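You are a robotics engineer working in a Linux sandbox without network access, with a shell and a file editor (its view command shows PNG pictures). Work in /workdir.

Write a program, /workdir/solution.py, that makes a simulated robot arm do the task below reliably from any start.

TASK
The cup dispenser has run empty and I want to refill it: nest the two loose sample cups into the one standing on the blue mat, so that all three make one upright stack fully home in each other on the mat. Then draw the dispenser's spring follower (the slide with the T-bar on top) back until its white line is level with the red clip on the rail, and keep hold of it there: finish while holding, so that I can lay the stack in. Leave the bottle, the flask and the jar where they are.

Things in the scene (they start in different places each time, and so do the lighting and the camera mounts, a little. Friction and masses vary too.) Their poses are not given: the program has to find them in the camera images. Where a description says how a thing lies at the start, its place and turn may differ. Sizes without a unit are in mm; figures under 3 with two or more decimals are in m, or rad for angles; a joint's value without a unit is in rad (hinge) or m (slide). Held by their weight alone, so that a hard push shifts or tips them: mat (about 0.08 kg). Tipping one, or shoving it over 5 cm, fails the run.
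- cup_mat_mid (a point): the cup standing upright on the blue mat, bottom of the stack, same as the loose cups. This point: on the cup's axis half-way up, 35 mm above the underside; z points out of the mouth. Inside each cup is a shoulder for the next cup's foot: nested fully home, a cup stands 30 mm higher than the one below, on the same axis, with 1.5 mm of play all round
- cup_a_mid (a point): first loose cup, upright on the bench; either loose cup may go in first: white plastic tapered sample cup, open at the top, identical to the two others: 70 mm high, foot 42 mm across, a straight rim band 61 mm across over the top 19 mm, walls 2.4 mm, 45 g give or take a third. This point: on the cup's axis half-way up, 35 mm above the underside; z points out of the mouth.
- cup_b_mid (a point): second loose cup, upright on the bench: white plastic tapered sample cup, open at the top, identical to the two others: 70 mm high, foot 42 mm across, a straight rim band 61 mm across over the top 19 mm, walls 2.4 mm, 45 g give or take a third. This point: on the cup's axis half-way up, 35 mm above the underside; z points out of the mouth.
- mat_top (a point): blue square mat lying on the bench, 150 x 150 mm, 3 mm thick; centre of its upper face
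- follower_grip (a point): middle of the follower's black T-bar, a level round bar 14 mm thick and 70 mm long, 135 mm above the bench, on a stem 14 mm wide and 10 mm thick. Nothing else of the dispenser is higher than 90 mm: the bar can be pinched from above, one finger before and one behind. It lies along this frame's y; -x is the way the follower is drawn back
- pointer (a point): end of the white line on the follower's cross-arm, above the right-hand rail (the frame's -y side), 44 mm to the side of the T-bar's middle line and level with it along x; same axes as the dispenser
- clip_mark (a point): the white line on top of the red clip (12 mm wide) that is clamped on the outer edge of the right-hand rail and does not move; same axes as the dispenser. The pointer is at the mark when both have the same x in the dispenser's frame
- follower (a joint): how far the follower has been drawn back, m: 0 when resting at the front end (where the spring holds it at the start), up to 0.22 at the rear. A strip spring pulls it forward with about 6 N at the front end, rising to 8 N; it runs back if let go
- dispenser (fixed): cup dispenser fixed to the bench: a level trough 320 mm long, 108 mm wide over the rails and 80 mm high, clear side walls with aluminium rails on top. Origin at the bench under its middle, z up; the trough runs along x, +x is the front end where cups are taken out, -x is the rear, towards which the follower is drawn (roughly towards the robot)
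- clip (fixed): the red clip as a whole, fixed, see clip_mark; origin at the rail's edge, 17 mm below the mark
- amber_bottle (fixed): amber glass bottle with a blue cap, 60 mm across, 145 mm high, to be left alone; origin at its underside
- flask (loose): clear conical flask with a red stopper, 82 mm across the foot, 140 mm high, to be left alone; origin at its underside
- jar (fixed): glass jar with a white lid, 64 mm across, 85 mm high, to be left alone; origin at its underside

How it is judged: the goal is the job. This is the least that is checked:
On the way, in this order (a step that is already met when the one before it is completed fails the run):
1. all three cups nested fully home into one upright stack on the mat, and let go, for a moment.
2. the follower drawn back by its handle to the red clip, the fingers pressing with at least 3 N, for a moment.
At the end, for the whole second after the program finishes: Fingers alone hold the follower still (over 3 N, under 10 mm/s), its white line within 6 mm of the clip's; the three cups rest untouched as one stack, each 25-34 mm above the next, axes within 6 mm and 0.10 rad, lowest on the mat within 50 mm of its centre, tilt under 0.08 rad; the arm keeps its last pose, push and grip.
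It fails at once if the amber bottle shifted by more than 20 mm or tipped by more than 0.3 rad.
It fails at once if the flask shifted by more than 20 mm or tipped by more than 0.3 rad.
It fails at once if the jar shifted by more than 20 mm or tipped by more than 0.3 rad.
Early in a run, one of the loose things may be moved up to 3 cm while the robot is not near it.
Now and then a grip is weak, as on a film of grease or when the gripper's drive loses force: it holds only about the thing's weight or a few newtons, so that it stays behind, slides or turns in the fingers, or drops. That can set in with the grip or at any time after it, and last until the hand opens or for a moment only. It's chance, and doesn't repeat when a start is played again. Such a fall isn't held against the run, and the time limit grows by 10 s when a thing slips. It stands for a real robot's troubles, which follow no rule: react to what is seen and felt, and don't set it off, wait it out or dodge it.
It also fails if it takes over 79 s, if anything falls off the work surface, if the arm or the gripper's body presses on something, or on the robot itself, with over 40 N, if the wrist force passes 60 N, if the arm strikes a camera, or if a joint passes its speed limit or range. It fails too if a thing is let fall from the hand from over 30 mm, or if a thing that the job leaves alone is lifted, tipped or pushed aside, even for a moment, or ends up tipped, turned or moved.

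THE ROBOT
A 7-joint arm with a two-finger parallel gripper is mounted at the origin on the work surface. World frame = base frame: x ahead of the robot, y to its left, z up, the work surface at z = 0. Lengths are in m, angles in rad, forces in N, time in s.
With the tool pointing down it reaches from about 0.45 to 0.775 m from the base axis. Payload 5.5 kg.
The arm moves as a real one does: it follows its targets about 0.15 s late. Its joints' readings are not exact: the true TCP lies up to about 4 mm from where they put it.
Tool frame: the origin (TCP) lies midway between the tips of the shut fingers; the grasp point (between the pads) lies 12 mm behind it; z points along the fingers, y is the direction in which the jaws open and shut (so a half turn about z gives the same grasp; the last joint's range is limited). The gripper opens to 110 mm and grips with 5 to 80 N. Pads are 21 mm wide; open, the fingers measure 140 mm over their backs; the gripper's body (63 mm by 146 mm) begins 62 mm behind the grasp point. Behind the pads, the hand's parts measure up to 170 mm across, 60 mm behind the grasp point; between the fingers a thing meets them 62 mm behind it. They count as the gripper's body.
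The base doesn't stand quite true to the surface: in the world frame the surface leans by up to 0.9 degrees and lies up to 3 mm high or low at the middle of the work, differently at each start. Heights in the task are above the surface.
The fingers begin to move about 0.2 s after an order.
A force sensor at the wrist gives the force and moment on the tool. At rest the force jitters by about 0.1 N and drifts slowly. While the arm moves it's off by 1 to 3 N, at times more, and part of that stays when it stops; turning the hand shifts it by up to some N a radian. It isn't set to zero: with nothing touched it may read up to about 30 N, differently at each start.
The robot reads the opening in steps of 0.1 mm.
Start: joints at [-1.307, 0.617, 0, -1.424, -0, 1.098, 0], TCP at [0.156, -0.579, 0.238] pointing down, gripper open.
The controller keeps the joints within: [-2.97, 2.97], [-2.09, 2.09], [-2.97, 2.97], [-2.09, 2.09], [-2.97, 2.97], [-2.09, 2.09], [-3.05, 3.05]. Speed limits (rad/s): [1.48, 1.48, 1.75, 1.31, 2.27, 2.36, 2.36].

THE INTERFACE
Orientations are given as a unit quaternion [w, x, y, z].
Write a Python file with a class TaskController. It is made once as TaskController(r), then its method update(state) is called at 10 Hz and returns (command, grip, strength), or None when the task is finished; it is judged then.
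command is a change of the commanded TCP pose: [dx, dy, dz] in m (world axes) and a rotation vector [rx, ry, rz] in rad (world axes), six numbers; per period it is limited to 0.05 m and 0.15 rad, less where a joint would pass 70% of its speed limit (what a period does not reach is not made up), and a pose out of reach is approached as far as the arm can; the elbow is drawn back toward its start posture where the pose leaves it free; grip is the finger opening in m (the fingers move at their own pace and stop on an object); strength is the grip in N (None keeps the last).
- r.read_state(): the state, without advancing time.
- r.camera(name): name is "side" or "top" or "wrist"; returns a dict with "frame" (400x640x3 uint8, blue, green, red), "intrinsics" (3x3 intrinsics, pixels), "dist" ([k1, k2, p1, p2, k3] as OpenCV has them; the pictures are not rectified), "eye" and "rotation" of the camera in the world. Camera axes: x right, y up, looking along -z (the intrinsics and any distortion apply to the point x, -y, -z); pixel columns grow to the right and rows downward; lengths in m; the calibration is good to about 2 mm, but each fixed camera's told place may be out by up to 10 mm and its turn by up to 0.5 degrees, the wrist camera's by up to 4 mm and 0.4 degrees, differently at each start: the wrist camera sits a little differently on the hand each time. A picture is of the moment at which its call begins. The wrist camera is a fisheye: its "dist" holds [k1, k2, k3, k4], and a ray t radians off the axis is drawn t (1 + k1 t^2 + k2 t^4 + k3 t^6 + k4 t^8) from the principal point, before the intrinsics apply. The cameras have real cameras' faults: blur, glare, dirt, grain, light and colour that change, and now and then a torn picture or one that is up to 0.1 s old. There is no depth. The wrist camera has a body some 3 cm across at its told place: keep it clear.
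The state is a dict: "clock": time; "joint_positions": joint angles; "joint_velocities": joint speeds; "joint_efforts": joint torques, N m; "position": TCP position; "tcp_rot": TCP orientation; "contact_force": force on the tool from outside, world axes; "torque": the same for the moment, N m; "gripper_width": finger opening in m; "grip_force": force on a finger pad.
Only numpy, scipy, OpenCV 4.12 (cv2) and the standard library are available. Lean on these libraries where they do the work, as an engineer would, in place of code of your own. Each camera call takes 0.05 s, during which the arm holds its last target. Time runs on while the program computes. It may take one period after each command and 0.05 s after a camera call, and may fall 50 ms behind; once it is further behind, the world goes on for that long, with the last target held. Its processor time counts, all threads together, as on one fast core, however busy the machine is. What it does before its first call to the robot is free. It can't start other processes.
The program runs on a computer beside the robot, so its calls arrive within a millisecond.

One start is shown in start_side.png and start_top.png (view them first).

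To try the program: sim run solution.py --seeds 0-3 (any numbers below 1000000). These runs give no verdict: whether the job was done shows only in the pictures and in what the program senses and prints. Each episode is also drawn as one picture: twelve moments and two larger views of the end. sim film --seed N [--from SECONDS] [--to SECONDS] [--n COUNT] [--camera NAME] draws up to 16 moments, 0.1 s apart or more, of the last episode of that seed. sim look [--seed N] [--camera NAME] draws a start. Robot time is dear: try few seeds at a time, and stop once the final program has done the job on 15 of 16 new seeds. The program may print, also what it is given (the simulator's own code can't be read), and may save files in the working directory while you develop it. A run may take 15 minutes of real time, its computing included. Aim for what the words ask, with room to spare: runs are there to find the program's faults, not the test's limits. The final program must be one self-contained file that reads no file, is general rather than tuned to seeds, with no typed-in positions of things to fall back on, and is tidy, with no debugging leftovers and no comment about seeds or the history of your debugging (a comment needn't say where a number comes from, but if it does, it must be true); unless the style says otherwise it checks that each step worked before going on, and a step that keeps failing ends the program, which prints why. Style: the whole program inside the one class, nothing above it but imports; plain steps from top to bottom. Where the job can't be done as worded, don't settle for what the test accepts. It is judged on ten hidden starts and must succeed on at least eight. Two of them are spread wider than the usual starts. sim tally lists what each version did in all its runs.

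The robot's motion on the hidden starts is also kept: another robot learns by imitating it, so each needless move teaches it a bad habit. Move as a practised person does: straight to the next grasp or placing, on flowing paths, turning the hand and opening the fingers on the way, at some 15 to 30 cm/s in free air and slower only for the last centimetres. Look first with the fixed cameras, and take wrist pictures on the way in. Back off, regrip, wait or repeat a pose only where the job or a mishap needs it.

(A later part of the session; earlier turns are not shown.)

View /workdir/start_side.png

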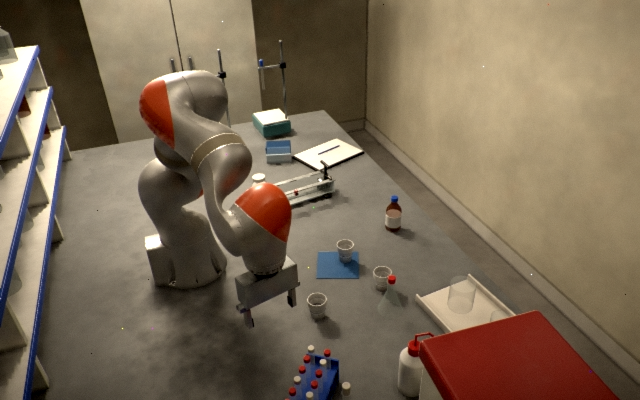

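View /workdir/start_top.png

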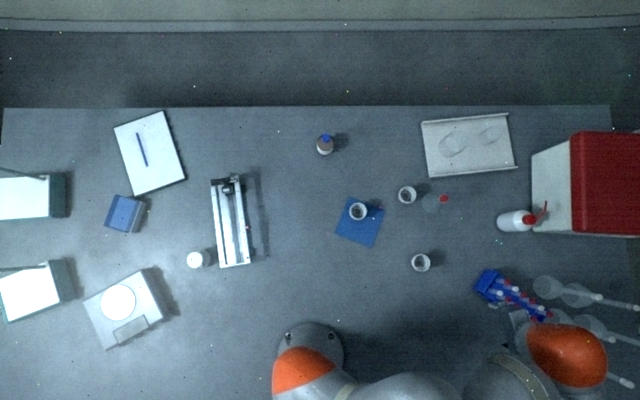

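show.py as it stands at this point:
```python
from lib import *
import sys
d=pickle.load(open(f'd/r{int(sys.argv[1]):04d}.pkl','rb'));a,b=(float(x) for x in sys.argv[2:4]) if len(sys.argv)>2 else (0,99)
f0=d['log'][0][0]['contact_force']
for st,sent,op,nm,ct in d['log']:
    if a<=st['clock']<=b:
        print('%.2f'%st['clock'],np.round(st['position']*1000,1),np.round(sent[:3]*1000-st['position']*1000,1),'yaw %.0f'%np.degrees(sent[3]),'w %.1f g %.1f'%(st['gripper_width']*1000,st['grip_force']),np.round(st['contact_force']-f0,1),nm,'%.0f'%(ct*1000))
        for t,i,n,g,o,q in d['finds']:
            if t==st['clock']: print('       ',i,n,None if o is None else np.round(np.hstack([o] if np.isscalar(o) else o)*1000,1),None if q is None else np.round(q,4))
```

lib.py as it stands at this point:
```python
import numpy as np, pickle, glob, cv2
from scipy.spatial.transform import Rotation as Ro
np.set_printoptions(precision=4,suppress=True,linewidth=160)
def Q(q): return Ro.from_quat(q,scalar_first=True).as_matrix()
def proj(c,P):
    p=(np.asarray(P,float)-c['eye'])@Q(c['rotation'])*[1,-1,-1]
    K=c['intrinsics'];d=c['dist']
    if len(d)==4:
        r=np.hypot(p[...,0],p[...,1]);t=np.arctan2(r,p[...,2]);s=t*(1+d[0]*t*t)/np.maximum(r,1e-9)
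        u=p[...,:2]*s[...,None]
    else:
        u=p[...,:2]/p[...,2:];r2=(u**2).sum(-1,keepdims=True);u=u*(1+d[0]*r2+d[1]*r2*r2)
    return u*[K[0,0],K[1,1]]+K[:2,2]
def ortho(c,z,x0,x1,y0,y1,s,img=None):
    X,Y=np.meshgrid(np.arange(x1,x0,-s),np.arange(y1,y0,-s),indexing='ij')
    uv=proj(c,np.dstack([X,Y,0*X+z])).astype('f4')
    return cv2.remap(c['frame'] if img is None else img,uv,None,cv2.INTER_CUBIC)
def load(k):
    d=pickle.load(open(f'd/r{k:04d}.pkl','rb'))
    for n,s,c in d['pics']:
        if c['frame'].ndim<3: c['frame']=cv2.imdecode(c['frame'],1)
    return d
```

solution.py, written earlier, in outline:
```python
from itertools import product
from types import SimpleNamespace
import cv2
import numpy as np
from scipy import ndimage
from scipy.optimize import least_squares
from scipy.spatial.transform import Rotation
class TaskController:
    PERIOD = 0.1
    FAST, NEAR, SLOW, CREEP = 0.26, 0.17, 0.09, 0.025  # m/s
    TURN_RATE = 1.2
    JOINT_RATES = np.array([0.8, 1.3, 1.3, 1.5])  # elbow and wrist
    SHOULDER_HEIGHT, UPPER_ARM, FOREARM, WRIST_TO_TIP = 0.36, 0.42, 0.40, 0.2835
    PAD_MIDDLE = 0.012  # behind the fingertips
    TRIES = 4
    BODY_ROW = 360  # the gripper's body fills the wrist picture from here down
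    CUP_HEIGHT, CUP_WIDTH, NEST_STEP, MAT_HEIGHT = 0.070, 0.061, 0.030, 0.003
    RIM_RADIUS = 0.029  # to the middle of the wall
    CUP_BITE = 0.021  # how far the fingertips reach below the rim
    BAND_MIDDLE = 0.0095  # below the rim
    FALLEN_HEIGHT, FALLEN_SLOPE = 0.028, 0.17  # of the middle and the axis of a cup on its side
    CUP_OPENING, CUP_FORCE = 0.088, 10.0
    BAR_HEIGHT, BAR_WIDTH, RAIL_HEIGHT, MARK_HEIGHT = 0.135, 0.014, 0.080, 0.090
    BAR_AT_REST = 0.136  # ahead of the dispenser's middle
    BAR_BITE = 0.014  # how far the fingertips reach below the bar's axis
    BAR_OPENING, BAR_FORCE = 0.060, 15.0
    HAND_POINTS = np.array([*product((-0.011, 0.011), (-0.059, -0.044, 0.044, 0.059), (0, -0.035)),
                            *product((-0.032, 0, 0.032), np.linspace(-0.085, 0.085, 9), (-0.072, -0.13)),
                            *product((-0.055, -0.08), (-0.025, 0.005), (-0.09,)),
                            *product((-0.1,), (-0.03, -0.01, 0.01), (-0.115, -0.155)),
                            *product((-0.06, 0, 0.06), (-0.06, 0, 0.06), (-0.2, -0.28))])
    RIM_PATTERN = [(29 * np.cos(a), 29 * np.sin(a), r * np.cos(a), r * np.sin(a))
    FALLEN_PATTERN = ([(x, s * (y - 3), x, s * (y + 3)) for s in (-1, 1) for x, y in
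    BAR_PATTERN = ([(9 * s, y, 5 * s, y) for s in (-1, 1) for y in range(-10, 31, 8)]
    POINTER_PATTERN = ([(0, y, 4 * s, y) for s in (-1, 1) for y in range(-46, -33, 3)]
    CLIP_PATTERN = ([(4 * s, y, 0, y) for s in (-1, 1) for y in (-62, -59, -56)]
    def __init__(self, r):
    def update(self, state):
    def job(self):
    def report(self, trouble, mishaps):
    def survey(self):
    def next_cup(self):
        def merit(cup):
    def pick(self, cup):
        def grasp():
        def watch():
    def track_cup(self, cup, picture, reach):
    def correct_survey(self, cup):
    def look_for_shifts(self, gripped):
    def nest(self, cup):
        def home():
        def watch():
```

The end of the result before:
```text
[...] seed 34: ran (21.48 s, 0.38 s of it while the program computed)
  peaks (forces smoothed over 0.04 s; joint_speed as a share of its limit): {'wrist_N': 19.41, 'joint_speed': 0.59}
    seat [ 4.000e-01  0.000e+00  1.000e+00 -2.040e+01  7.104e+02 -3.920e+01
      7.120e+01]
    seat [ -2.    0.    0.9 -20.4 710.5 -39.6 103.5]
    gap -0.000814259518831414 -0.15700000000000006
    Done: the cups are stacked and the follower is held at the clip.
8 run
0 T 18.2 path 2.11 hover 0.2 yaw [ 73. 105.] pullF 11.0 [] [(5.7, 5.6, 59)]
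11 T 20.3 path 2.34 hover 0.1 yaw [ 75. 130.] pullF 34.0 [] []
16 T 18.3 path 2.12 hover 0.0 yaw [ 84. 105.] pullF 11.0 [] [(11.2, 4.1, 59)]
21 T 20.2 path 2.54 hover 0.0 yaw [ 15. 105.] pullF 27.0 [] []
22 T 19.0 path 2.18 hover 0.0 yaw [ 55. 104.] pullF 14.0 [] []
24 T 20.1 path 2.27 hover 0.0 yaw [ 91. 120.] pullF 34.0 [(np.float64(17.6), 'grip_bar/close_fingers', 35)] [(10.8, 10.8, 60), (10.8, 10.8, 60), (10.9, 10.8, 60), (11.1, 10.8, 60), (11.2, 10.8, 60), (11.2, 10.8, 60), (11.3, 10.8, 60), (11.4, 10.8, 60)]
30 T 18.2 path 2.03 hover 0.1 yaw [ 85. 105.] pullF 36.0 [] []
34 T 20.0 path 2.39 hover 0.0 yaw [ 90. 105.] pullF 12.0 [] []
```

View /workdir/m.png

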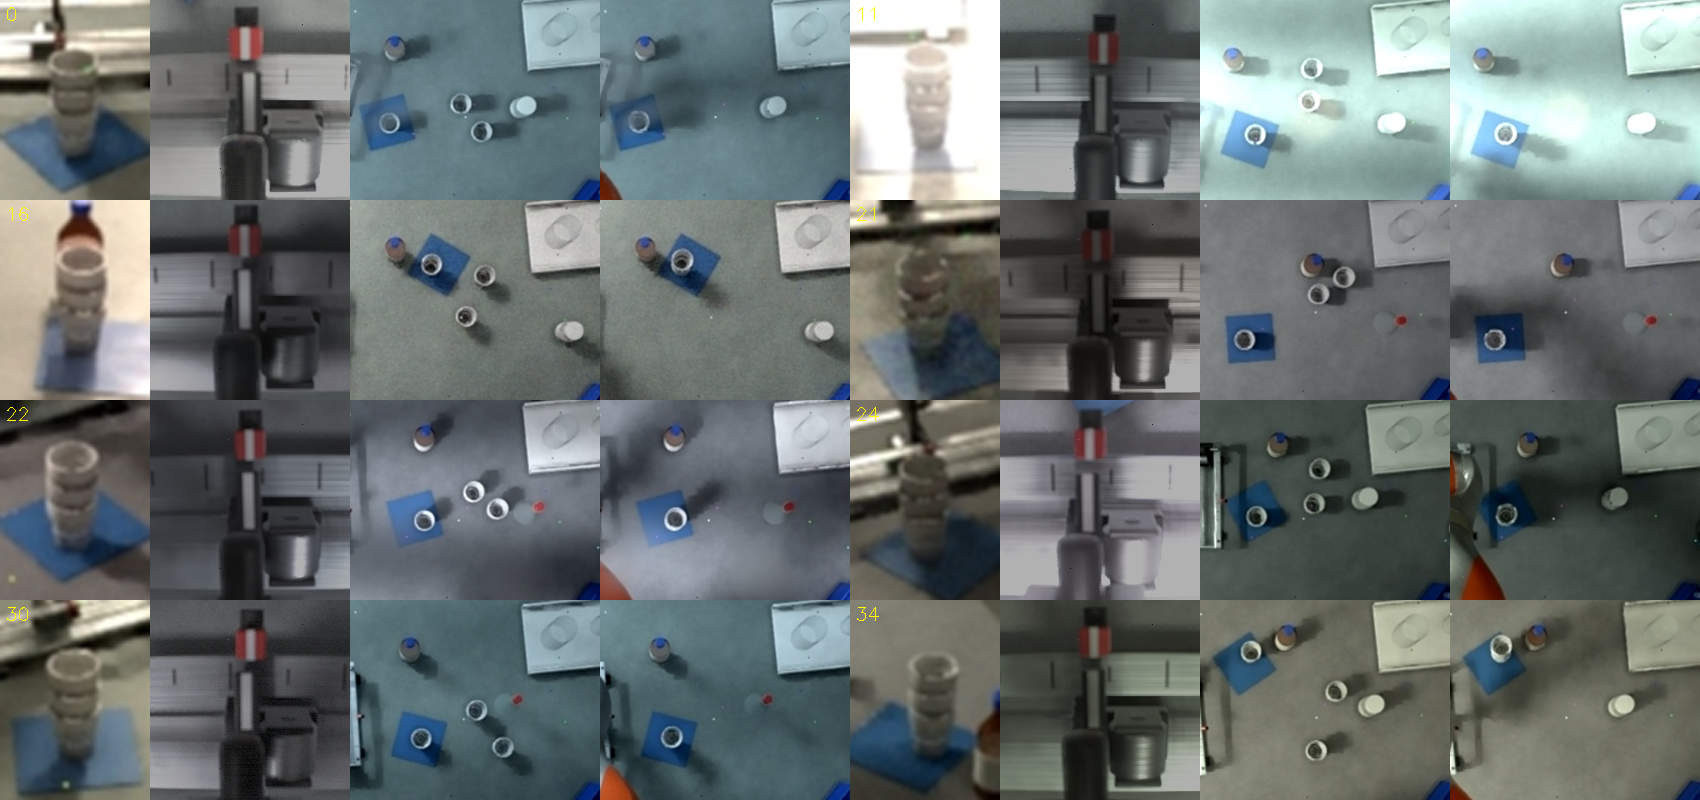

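```bash
cd /workdir; for k in 11 30; do python3 show.py $k 14.3 22 | grep -v "find_bar\|travel" | cut -c1-130 | awk '/find_pointer|find_clip/{printf " | %s %s %s",$3,$4,$5; next}{printf "\n%s",$0}'; echo; done; python3 show.py 0 5 7.5 | cut -c1-130
```

```text

14.36 [456.8 -60.2 123.2] [ -0.    0.  -13.4] yaw 130 w 60.1 g 9.9 [-0.3  0.8 -1.5] nest/set_down 1
14.46 [456.8 -60.2 116.9] [ 0.   0.  -9.5] yaw 130 w 60.1 g 9.9 [ 0.7  0.2 -0.6] nest/set_down 0
14.56 [456.8 -60.2 112.1] [ 0.   0.  -6.9] yaw 130 w 60.1 g 9.9 [ 0.6 -1.2 -0.5] nest/set_down 0
14.66 [456.9 -60.2 108.9] [0. 0. 0.] yaw 130 w 60.0 g 10.0 [-0.1 -0.3 21.7] nest/open_fingers 0
14.76 [457.1 -60.2 107.3] [-0.3  0.   1.6] yaw 130 w 60.0 g 10.0 [-1.6  0.6 21.7] nest/open_fingers 0
14.86 [456.9 -60.2 107.9] [-0.   0.   0.9] yaw 130 w 60.0 g 9.9 [0.2 0.6 0.1] nest/open_fingers 0
        29 find_rim [456.3 -60.7 130.1] [  0.6528  57.     101.       0.0016   0.0009]
        31 rail_heading [-261.8] None | [417.2 239.9 135.
16.61 [540.1 162.  194.2] [23.1 29.8  1.4] yaw 76 w 78.9 g 0.0 [-1.7 -0.2 -0. ] grip_bar/line_up 235
        32 rail_heading [-261.8] None | [417.1 241.5 135.
16.76 [551.7 178.6 196.9] [19.4 17.3 -8.9] yaw 75 w 60.9 g 0.0 [-2.   0.7  0.6] grip_bar/line_up 37
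        33 rail_heading [-273.8] None | [417.3 242.1 135.
16.91 [561.7 189.5 195.2] [ 12.3   8.2 -17.2] yaw 75 w 60.0 g 0.0 [-0.3  1.4  1.4] grip_bar/line_up 34
        34 rail_heading [-273.8] None | [418.4 243.4 135.
17.06 [569.5 194.9 188.6] [  5.    3.2 -25.1] yaw 75 w 60.0 g 0.0 [-0.3 -1.1  0.4] grip_bar/reach_in 62
        35 rail_heading [-267.8] None | [418.7 243.5 135.
17.21 [573.3 197.2 178.8] [  1.7   1.1 -29.7] yaw 75 w 60.0 g 0.0 [-0.5 -0.2  1.4] grip_bar/reach_in 39
        36 rail_heading [-267.8] None | [419.1 243.5 135.
17.36 [574.4 197.9 165.3] [  1.    0.5 -27.8] yaw 75 w 60.0 g 0.0 [-0.4  0.2  1.6] grip_bar/reach_in 1
17.46 [574.9 198.2 154.2] [  0.6   0.2 -26.5] yaw 75 w 60.0 g 0.0 [-1.  -0.3  0.3] grip_bar/reach_in 2
17.56 [575.3 198.3 142.6] [  0.5   0.1 -20.4] yaw 75 w 60.0 g 0.0 [ 0.1 -0.3  0.2] grip_bar/reach_in 0
17.66 [575.5 198.4 132.6] [  0.3   0.1 -11.6] yaw 75 w 60.0 g 0.0 [-1.  -0.9 -1.2] grip_bar/close_fingers 2
17.76 [575.6 198.4 125.7] [ 0.2  0.1 -4.7] yaw 75 w 60.0 g 0.0 [ 0.1 -0.2  0.3] grip_bar/close_fingers 0
17.86 [575.6 198.4 122.5] [ 0.1  0.  -1.5] yaw 75 w 60.0 g 0.0 [-0.7 -0.4 -0. ] grip_bar/close_fingers 0
17.96 [575.7 198.4 121.4] [ 0.1  0.  -0.4] yaw 75 w 34.1 g 0.0 [-0.6  0.2  0. ] grip_bar/close_fingers 1
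18.06 [576.1 198.3 121.2] [-0.4  0.1 -0.2] yaw 75 w 13.7 g 15.0 [ 4.7 -1.3  0.3] grip_bar/close_fingers 0
18.16 [576.2 198.3 121.2] [-6.8  1.8 -0.2] yaw 75 w 13.7 g 15.0 [ 4.8 -1.4  1.5] pull_to_clip 18 | [575. 197.6 135. | [419.8 242.3 135.
18.31 [575.6 198.5 121.2] [-18.7   5.1  -0.2] yaw 75 w 13.7 g 15.0 [ 6.8 -1.2  0.2] pull_to_clip 19 | [574.4 197.8 135. | [419.8 242.3 135.
18.46 [570.  200.1 121.2] [-31.9   8.7  -0.2] yaw 75 w 13.7 g 15.0 [ 7.7 -0.4 -3.3] pull_to_clip 19 | [568.6 202.5 135. | [419.8 242.3 135.
18.61 [558.3 203.4 121.1] [-45.2  12.2  -0.1] yaw 75 w 13.7 g 15.0 [ 8.7  0.6 -5.3] pull_to_clip 26 | [556.9 205.8 135. | [418.8 242.5 135.
18.76 [540.3 208.5 121. ] [-52.3  14.   -0. ] yaw 75 w 13.7 g 15.0 [10.7  1.9 -9.6] pull_to_clip 18 | [538.9 210.9 135. | [418.8 242.5 135.
18.91 [516.7 215.1 120.9] [-51.4  13.6   0.1] yaw 75 w 13.7 g 15.0 [ 12.3   4.  -16.3] pull_to_clip 20 | [514.8 215.7 135. | [417.9 242.8 135.
19.06 [492.1 222.1 120.7] [-45.1  11.8   0.1] yaw 75 w 13.7 g 15.0 [ 13.    6.9 -24.7] pull_to_clip 17 | [490.4 223.6 135. | [416.9 243.1 135.
19.21 [469.3 228.4 120.6] [-36.4   9.3   0. ] yaw 75 w 13.7 g 15.0 [ 13.   11.3 -28.9] pull_to_clip 18 | [467.4 229. 135. | [415.7 242.4 135.
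19.36 [450.5 233.7 120.5] [-25.8   6.5  -0.2] yaw 75 w 13.7 g 15.0 [ 12.2  10.7 -30. ] pull_to_clip 15 | [447.6 234.5 135. | [415.7 242.4 135.
19.51 [436.1 237.8 120.3] [-15.9   3.8  -0.4] yaw 75 w 13.7 g 15.0 [ 11.4  11.9 -28.9] pull_to_clip 16 | [434.7 240.2 135. | [415.7 242.4 135.
19.66 [427.1 240.4 120.2] [-9.2  2.  -0.6] yaw 75 w 13.7 g 15.0 [ 12.   10.6 -21.6] pull_to_clip 26 | [425.7 242.8 135. | [414.7 242.6 135.
19.81 [422.  241.9 120. ] [-4.6  0.8 -0.7] yaw 75 w 13.7 g 15.0 [ 11.5   8.5 -12.8] pull_to_clip 17 | [419.5 240.5 135. | [414.7 242.6 135.
19.96 [419.4 242.7 119.9] [-2.   0.1 -0.7] yaw 75 w 13.7 g 15.0 [ 9.4  5.4 -1.3] pull_to_clip 19 | [416.9 241.3 135. | [414.7 242.6 135.
20.11 [418.6 243.  119.8] [-1.1 -0.1 -0.7] yaw 75 w 13.7 g 15.0 [9.1 2.8 7.5] pull_to_clip 15 | [416.1 241.6 135. | [414.7 242.6 135.
20.26 [418.5 243.1 119.7] [-1.1 -0.2 -0.6] yaw 75 w 13.7 g 15.0 [ 8.4 -0.2 14.4]  30 | [416. 241.7 135. | [415. 243.6 135.

14.60 [613.6 100.4 193.2] [29.2 36.5  1.8] yaw 93 w 88.1 g 0.0 [ 0.4 -1.8  0.9] grip_bar/line_up 66
        29 rail_heading [70.4] None | [511.6 141.1 135.
14.75 [629.2 119.8 196. ] [20.9 26.2 -8.2] yaw 93 w 78.9 g 0.0 [ 0.4 -0.4 -1.1] grip_bar/line_up 48
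        30 rail_heading [70.4] None | [511.6 141.6 135.
14.90 [640.9 134.3 194.6] [ 12.4  15.7 -16.6] yaw 94 w 60.9 g 0.0 [0.2 1.  1.2] grip_bar/line_up 24
15.05 [648.6 144.  188.3] [  4.8   6.6 -24.8] yaw 94 w 60.0 g 0.0 [0.7 1.3 1.7] grip_bar/reach_in 47
        32 rail_heading [70.4] None | [512.6 141.6 135.
15.20 [652.5 149.  178.7] [  1.1   2.4 -29.6] yaw 94 w 60.0 g 0.0 [ 0.  -0.2  1.3] grip_bar/reach_in 37
        33 rail_heading [70.4] None | [512.5 142.1 135.
15.35 [653.3 150.4 165.2] [  0.5   1.7 -27.7] yaw 94 w 60.0 g 0.0 [0.  0.2 1.5] grip_bar/reach_in 0
15.45 [653.6 151.1 154.2] [  0.4   1.6 -26.4] yaw 94 w 60.0 g 0.0 [-0.7  2.2 -1.6] grip_bar/reach_in 0
15.55 [653.7 151.8 142.6] [  0.3   1.2 -20.4] yaw 94 w 60.0 g 0.0 [-1.7  0.5  0.1] grip_bar/reach_in 1
15.65 [653.9 152.4 132.6] [  0.3   0.7 -11.6] yaw 94 w 60.0 g 0.0 [-0.4  0.9 -1. ] grip_bar/close_fingers 1
15.75 [653.9 152.8 125.7] [ 0.2  0.3 -4.7] yaw 94 w 60.0 g 0.0 [-0.5  0.8 -1.5] grip_bar/close_fingers 0
15.85 [654.  153.  122.4] [ 0.1  0.1 -1.4] yaw 94 w 60.0 g 0.0 [-0.1  0.2 -0.3] grip_bar/close_fingers 0
15.95 [654.1 153.1 121.4] [ 0.   0.  -0.4] yaw 94 w 34.1 g 0.0 [ 0.2  0.1 -0.1] grip_bar/close_fingers 0
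16.05 [654.5 153.1 121.2] [-0.3 -0.  -0.2] yaw 94 w 13.7 g 15.0 [ 6.   0.8 -1. ] grip_bar/close_fingers 0
16.15 [654.6 153.1 121.2] [-5.4 -0.4 -0.2] yaw 94 w 13.7 g 15.0 [5.7 0.5 0.1] pull_to_clip 59 | [653.6 152.1 135. | [512.5 142.1 135.
16.30 [654.1 153.1 121.2] [-15.   -1.   -0.2] yaw 94 w 13.7 g 15.0 [7.2 1.1 0.2] pull_to_clip 35 | [653.1 153. 135. | [512.5 142.1 135.
16.45 [649.6 152.8 121.1] [-26.   -1.9  -0.1] yaw 94 w 13.7 g 15.0 [ 7.8  2.3 -3. ] pull_to_clip 22 | [649.7 150.8 135. | [511.5 142.1 135.
16.60 [640.1 152.2 121. ] [-37.8  -2.7  -0. ] yaw 94 w 13.7 g 15.0 [ 9.1  2.7 -6. ] pull_to_clip 19 | [639.1 153.1 135. | [511.5 143.1 135.
16.75 [625.2 151.3 120.9] [-45.1  -3.4   0.1] yaw 94 w 13.7 g 15.0 [  9.5   4.2 -10. ] pull_to_clip 17 | [624.2 151.3 135. | [510.5 142. 135.
16.90 [605.2 150.1 120.7] [-46.3  -3.7   0.2] yaw 94 w 13.7 g 15.0 [  9.1   6.  -17.1] pull_to_clip 22 | [604.2 150. 135. | [510.5 142. 135.
17.05 [583.3 148.7 120.5] [-42.4  -3.5   0.3] yaw 94 w 13.7 g 15.0 [  9.1   9.3 -24.3] pull_to_clip 17 | [582.3 148.6 135. | [509.5 141.9 135.
17.20 [562.1 147.4 120.3] [-35.5  -3.2   0.3] yaw 94 w 13.7 g 15.0 [  8.5  10.4 -28.8] pull_to_clip 21 | [561.1 147.3 135. | [509.5 141.9 135.
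17.35 [543.7 146.2 120.1] [-25.9  -2.6   0.2] yaw 94 w 13.7 g 15.0 [  8.4  13.3 -28.8] pull_to_clip 23 | [542.7 146.1 135. | [508.6 141.9 135.
17.50 [529.2 145.2 119.9] [-15.9  -1.8  -0. ] yaw 94 w 13.7 g 15.0 [  8.6  15.3 -31. ] pull_to_clip 17 | [528.1 146.2 135. | [508.5 142.9 135.
17.65 [519.7 144.7 119.7] [-9.  -1.3 -0.2] yaw 94 w 13.7 g 15.0 [  7.9  15.2 -26.4] pull_to_clip 22 | [518.7 144.6 135. | [508.6 141.9 135.
17.80 [514.4 144.4 119.6] [-4.4 -1.  -0.4] yaw 94 w 13.7 g 15.0 [  7.5  13.7 -20. ] pull_to_clip 17 | [513.5 143.3 135. | [508.6 141.9 135.
17.95 [511.6 144.3 119.5] [-2.  -0.7 -0.5] yaw 94 w 13.7 g 15.0 [  7.7  13.5 -11. ] pull_to_clip 21 | [510.7 143.2 135. | [508.6 141.9 135.
18.10 [510.7 144.2 119.4] [-1.3 -0.6 -0.6] yaw 94 w 13.7 g 15.0 [ 7.9 11.3 -3.8] pull_to_clip 18 | [509.7 144.2 135. | [508.6 141.9 135.
18.25 [510.5 144.3 119.3] [-1.1 -0.6 -0.5] yaw 94 w 13.7 g 15.0 [8.2 9.2 2.1]  21 | [509.6 143.2 135. | [508.5 142.9 135.
5.00 [474.1 -95.3 153.2] [ 4.6 55.5 15.4] yaw 85 w 59.4 g 10.0 [ 2.8 -1.7 -0.1] nest/travel/move 0
5.10 [476.3 -70.8 160. ] [ 3.7 44.9 12.5] yaw 85 w 59.4 g 10.0 [-0.5  0.6 -2.2] nest/line_up 0
5.20 [478.2 -49.5 165.9] [ 2.9 31.2  8.7] yaw 85 w 59.4 g 10.0 [ 1.5 -1.1 -1.4] nest/line_up 29
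        10 find_rim [476.6 -49.7 187.2] [  0.8355  82.     102.       0.0018   0.0003]
        10 find_rim None None
5.35 [479.9 -29.6 171.5] [ 1.3 13.  -0.6] yaw 85 w 59.4 g 10.0 [1.4 0.2 0.6] nest/line_up 49
        11 find_rim [478.2 -29.8 192.7] [  0.8421  79.     102.       0.0018   0.0005]
        11 find_rim [476.9 -13.1  78.5] [ 0.8075 44.     45.      0.002   0.0024]
5.50 [481.  -20.3 173.6] [ -0.2   4.6 -11.2] yaw 85 w 59.4 g 10.0 [ 0.7 -0.4  0.3] nest/line_up 50
        12 find_rim [479.3 -20.5 194.7] [  0.8318  81.     102.       0.0018   0.0004]
        12 find_rim [477.1 -12.9  77.9] [ 0.868  63.     73.      0.0021 -0.0005]
5.65 [481.2 -17.2 170.6] [ -1.    2.4 -17.6] yaw 85 w 59.4 g 5.6 [ 0.8 -0.3  1.2] nest/line_up 45
        13 find_rim [479.5 -17.3 191.6] [  0.8201  81.     104.       0.0018   0.0003]
        13 find_rim [477.  -12.8  77.3] [ 0.899  60.     75.      0.0021 -0.0009]
5.80 [480.9 -15.9 163.2] [ -1.6   2.1 -18.2] yaw 85 w 59.4 g 10.0 [ 1.8 -0.6  0.7] nest/line_up 25
        14 find_rim [479.1 -16.3 179. ] [  0.5572  88.     113.       0.0018  -0.0047]
        14 find_rim [477.  -12.9  78.1] [ 0.8984 53.     71.      0.002   0.0002]
5.95 [480.3 -14.9 154.3] [ -1.5   1.7 -15.3] yaw 85 w 59.4 g 10.0 [ 2.4 -0.6  0.7] nest/set_down 0
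6.05 [479.6 -14.1 148. ] [ -1.    1.1 -13. ] yaw 85 w 59.4 g 10.0 [ 1.2 -0.4 -0.1] nest/set_down 0
6.15 [479.  -13.5 141.9] [ -0.4   0.4 -12.2] yaw 85 w 59.4 g 10.0 [ 0.8 -0.2 -0.3] nest/set_down 0
6.25 [478.7 -13.2 136.9] [ -0.1   0.1 -16.2] yaw 85 w 59.4 g 10.0 [ 0.4 -0.7 -0.1] nest/set_down 0
6.35 [478.7 -13.1 131.4] [ -0.1   0.  -19.7] yaw 85 w 59.4 g 10.0 [ 0.8 -0.6  0.9] nest/set_down 0
6.45 [478.7 -13.1 123.8] [ -0.1   0.  -19.5] yaw 85 w 59.4 g 10.0 [ 1.  -0.  -0.5] nest/set_down 0
6.55 [478.7 -13.  115.4] [ -0.1  -0.  -16.9] yaw 85 w 59.4 g 10.0 [-0.  -1.5 -0.8] nest/set_down 2
6.65 [478.6 -13.1 107.8] [ -0.   -0.  -13.4] yaw 85 w 59.4 g 10.0 [ 1.9 -0.7 -1. ] nest/set_down 0
6.75 [478.6 -13.  101.4] [ 0.  -0.  -9.5] yaw 85 w 59.4 g 10.0 [ 1.3 -0.6 -0.4] nest/set_down 0
6.85 [478.6 -13.   96.6] [ 0.  -0.  -6.8] yaw 85 w 59.4 g 10.0 [ 2.  -0.6 -0. ] nest/set_down 0
6.95 [478.6 -13.   93.3] [ 0. -0. -5.] yaw 85 w 59.4 g 10.0 [ 1.  -0.3 -0. ] nest/set_down 1
7.05 [478.7 -12.9  91.2] [0. 0. 0.] yaw 85 w 59.4 g 10.0 [-2.9  0.9 21.9] nest/open_fingers 3
7.15 [478.7 -13.   89.9] [0.  0.  1.3] yaw 85 w 59.4 g 10.0 [-3.1  1.  20.9] nest/open_fingers 1
7.25 [478.7 -13.   90.4] [0.  0.  0.8] yaw 85 w 59.4 g 10.0 [ 1.  -0.2 -0.7] nest/open_fingers 0
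7.35 [478.7 -13.   91. ] [-0.   0.   4.5] yaw 85 w 80.8 g 0.0 [ 1.5 -0.1  0.5] pick/travel/move 40
        15 find_rim [477.1 -12.8 108.3] [  0.7374  84.     108.       0.0019   0.0002]
7.50 [478.7 -12.9  91.7] [ 0.  -0.  12.3] yaw 85 w 87.8 g 0.0 [ 1.1 -0.5 -0.5] pick/travel/move 2
```

```bash
cd /workdir; cat > tm.py <<'E'
from lib import *
from solution import TaskController as T
class R:
    def read_state(s): return s.st
    def camera(s,n): return s.c
r=R()
class U(T):
    def correlate(s,i,t):
        o=T.correlate(i,t)
        if len(t)>60: s.S=o if s.S is None else np.maximum(s.S,o)
        else: s.C=o
        return o
for f in sorted(glob.glob('d/s0*')):
    d=pickle.load(open(f,'rb'));r.st=d['st'];res=[]
    for c in d['top']:
        r.c=c;t=U(r);t.S=None;t.state=r.st;t.start_motion();list(t.survey())
        res.append(np.r_[t.stack.at[:2],np.sort([c.at[:2] for c in t.loose],0).ravel(),t.bar.at[:2]])
    p=t.picture('top');g=t.bench_view(p,p.grey,.08,.005)[1];val=lambda S,g,a:round(float(S[(g[...,:2]==a).all(2)][0]),2)
    pk=T.peaks(t.S,g,.1,.05)[:2];g2=t.bench_view(p,p.grey,.07,.0025)[1];pc=T.peaks(t.C,g2,.1,.04)[2:4]
    print(f[3:7],'spread %.0f'%(np.ptp(res,axis=0).max()*1000),[(val(t.S,g,a),*np.round(a,2).tolist()) for a in pk],[(val(t.C,g2,a),*np.round(a,2).tolist()) for a in pc],'bottle',np.round(t.glassware[3][:2],2))
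E
python3 tm.py
```

```text
0000 spread 0 [(0.52, 0.54, 0.17), (0.31, 0.79, 0.56)] [(0.64, 0.49, -0.02), (0.52, 0.74, -0.03)] bottle [ 0.71 -0.03]
0001 spread 0 [(0.56, 0.44, 0.28), (0.4, 0.77, 0.57)] [(0.74, 0.42, -0.08), (0.51, 0.57, 0.25)] bottle [ 0.73 -0.01]
0002 spread 0 [(0.52, 0.54, 0.23), (0.31, 0.79, 0.57)] [(0.68, 0.53, -0.39), (0.46, 0.47, 0.4)] bottle [ 0.71 -0.02]
0003 spread 0 [(0.52, 0.52, 0.26), (0.34, 0.78, 0.56)] [(0.65, 0.52, -0.42), (0.52, 0.76, -0.01)] bottle [ 0.73 -0.01]
0004 spread 0 [(0.49, 0.49, 0.26), (0.35, 0.78, 0.56)] [(0.7, 0.46, -0.1), (0.49, 0.73, -0.02)] bottle [ 0.71 -0.02]
0005 spread 0 [(0.44, 0.46, 0.26), (0.33, 0.78, 0.56)] [(0.71, 0.55, -0.01), (0.54, 0.74, -0.11)] bottle [ 0.72 -0.11]
0006 spread 0 [(0.46, 0.38, 0.21), (0.36, 0.78, 0.56)] [(0.7, 0.62, -0.32), (0.46, 0.52, 0.39)] bottle [ 0.81 -0.04]
0007 spread 0 [(0.53, 0.54, 0.16), (0.37, 0.78, 0.56)] [(0.72, 0.54, -0.02), (0.47, 0.39, -0.28)] bottle [ 0.72 -0.11]
0008 spread 0 [(0.53, 0.5, 0.26), (0.33, 0.78, 0.55)] [(0.69, 0.56, -0.41), (0.42, 0.4, 0.1)] bottle [ 0.75 -0.16]
0009 spread 0 [(0.4, 0.47, 0.23), (0.27, 0.79, 0.56)] [(0.68, 0.55, -0.4), (0.52, 0.57, -0.58)] bottle [ 0.72 -0.18]
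0010 spread 0 [(0.5, 0.57, 0.14), (0.34, 0.78, 0.56)] [(0.68, 0.56, -0.08), (0.48, 0.61, 0.41)] bottle [ 0.71 -0.19]
0011 spread 404 [(0.38, 0.76, 0.56), (0.35, 0.42, 0.24)] [(0.73, 0.45, -0.06), (0.51, 0.52, 0.05)] bottle [0.68 0.  ]
0012 spread 0 [(0.49, 0.49, 0.2), (0.34, 0.78, 0.57)] [(0.69, 0.52, -0.06), (0.43, 0.5, -0.46)] bottle [0.73 0.  ]
0013 spread 0 [(0.53, 0.56, 0.18), (0.29, 0.79, 0.57)] [(0.72, 0.56, -0.08), (0.48, 0.75, -0.04)] bottle [ 0.73 -0.04]
0014 spread 0 [(0.52, 0.52, 0.2), (0.36, 0.77, 0.57)] [(0.78, 0.49, -0.04), (0.46, 0.75, -0.08)] bottle [ 0.73 -0.08]
0015 spread 0 [(0.53, 0.5, 0.3), (0.36, 0.78, 0.57)] [(0.69, 0.63, -0.04), (0.57, 0.8, -0.15)] bottle [ 0.78 -0.14]
0016 spread 3 [(0.5, 0.47, 0.22), (0.34, 0.78, 0.55)] [(0.66, 0.66, -0.14), (0.48, 0.5, 0.51)] bottle [ 0.71 -0.03]
0017 spread 0 [(0.46, 0.5, 0.2), (0.38, 0.78, 0.57)] [(0.66, 0.61, -0.07), (0.49, 0.36, -0.62)] bottle [ 0.79 -0.08]
0018 spread 0 [(0.42, 0.53, 0.18), (0.32, 0.78, 0.56)] [(0.68, 0.57, -0.06), (0.52, 0.78, -0.14)] bottle [ 0.75 -0.14]
0019 spread 0 [(0.54, 0.44, 0.19), (0.35, 0.78, 0.57)] [(0.73, 0.43, -0.04), (0.49, 0.73, -0.09)] bottle [ 0.7  -0.09]
0020 spread 0 [(0.53, 0.55, 0.07), (0.36, 0.78, 0.55)] [(0.72, 0.59, -0.22), (0.4, 0.54, -0.58)] bottle [ 0.73 -0.11]
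0021 spread 0 [(0.49, 0.52, 0.28), (0.31, 0.79, 0.57)] [(0.57, 0.62, -0.34), (0.48, 0.49, -0.52)] bottle [ 0.66 -0.24]
0022 spread 3 [(0.5, 0.54, 0.18), (0.35, 0.78, 0.55)] [(0.71, 0.49, -0.12), (0.41, 0.4, 0.15)] bottle [ 0.75 -0.12]
0023 spread 0 [(0.49, 0.46, 0.3), (0.35, 0.78, 0.55)] [(0.68, 0.46, -0.09), (0.43, 0.48, 0.48)] bottle [ 0.76 -0.22]
0024 spread 0 [(0.55, 0.57, 0.1), (0.36, 0.77, 0.58)] [(0.61, 0.5, -0.07), (0.47, 0.5, 0.31)] bottle [ 0.73 -0.14]
0025 spread 0 [(0.54, 0.48, 0.08), (0.36, 0.76, 0.55)] [(0.65, 0.61, -0.32), (0.51, 0.75, -0.2)] bottle [ 0.73 -0.18]
0026 spread 0 [(0.5, 0.5, 0.18), (0.38, 0.77, 0.56)] [(0.76, 0.45, -0.16), (0.43, 0.68, 0.03)] bottle [ 0.74 -0.12]
0027 spread 0 [(0.52, 0.54, 0.18), (0.35, 0.78, 0.56)] [(0.72, 0.6, -0.12), (0.46, 0.53, 0.5)] bottle [ 0.79 -0.21]
0028 spread 0 [(0.53, 0.55, 0.22), (0.34, 0.77, 0.57)] [(0.71, 0.61, -0.29), (0.46, 0.79, -0.13)] bottle [ 0.65 -0.04]
0029 spread 0 [(0.52, 0.5, 0.18), (0.34, 0.78, 0.56)] [(0.7, 0.59, -0.03), (0.57, 0.34, -0.0)] bottle [0.75 0.  ]
0030 spread 0 [(0.51, 0.5, 0.14), (0.37, 0.76, 0.55)] [(0.71, 0.44, -0.11), (0.49, 0.73, -0.08)] bottle [ 0.71 -0.08]
0031 spread 5 [(0.54, 0.56, 0.13), (0.34, 0.76, 0.56)] [(0.72, 0.43, -0.15), (0.57, 0.81, 0.06)] bottle [0.78 0.06]
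0032 spread 0 [(0.54, 0.46, 0.26), (0.32, 0.78, 0.58)] [(0.71, 0.54, -0.38), (0.45, 0.77, -0.02)] bottle [ 0.75 -0.02]
0033 spread 0 [(0.52, 0.54, 0.22), (0.37, 0.78, 0.56)] [(0.67, 0.6, -0.18), (0.48, 0.76, -0.27)] bottle [ 0.79 -0.06]
0034 spread 3 [(0.56, 0.48, 0.16), (0.37, 0.78, 0.55)] [(0.61, 0.7, -0.05), (0.45, 0.52, -0.18)] bottle [ 0.75 -0.16]
0035 spread 0 [(0.55, 0.41, 0.2), (0.38, 0.78, 0.57)] [(0.75, 0.45, -0.12), (0.43, 0.76, -0.27)] bottle [ 0.74 -0.26]
```

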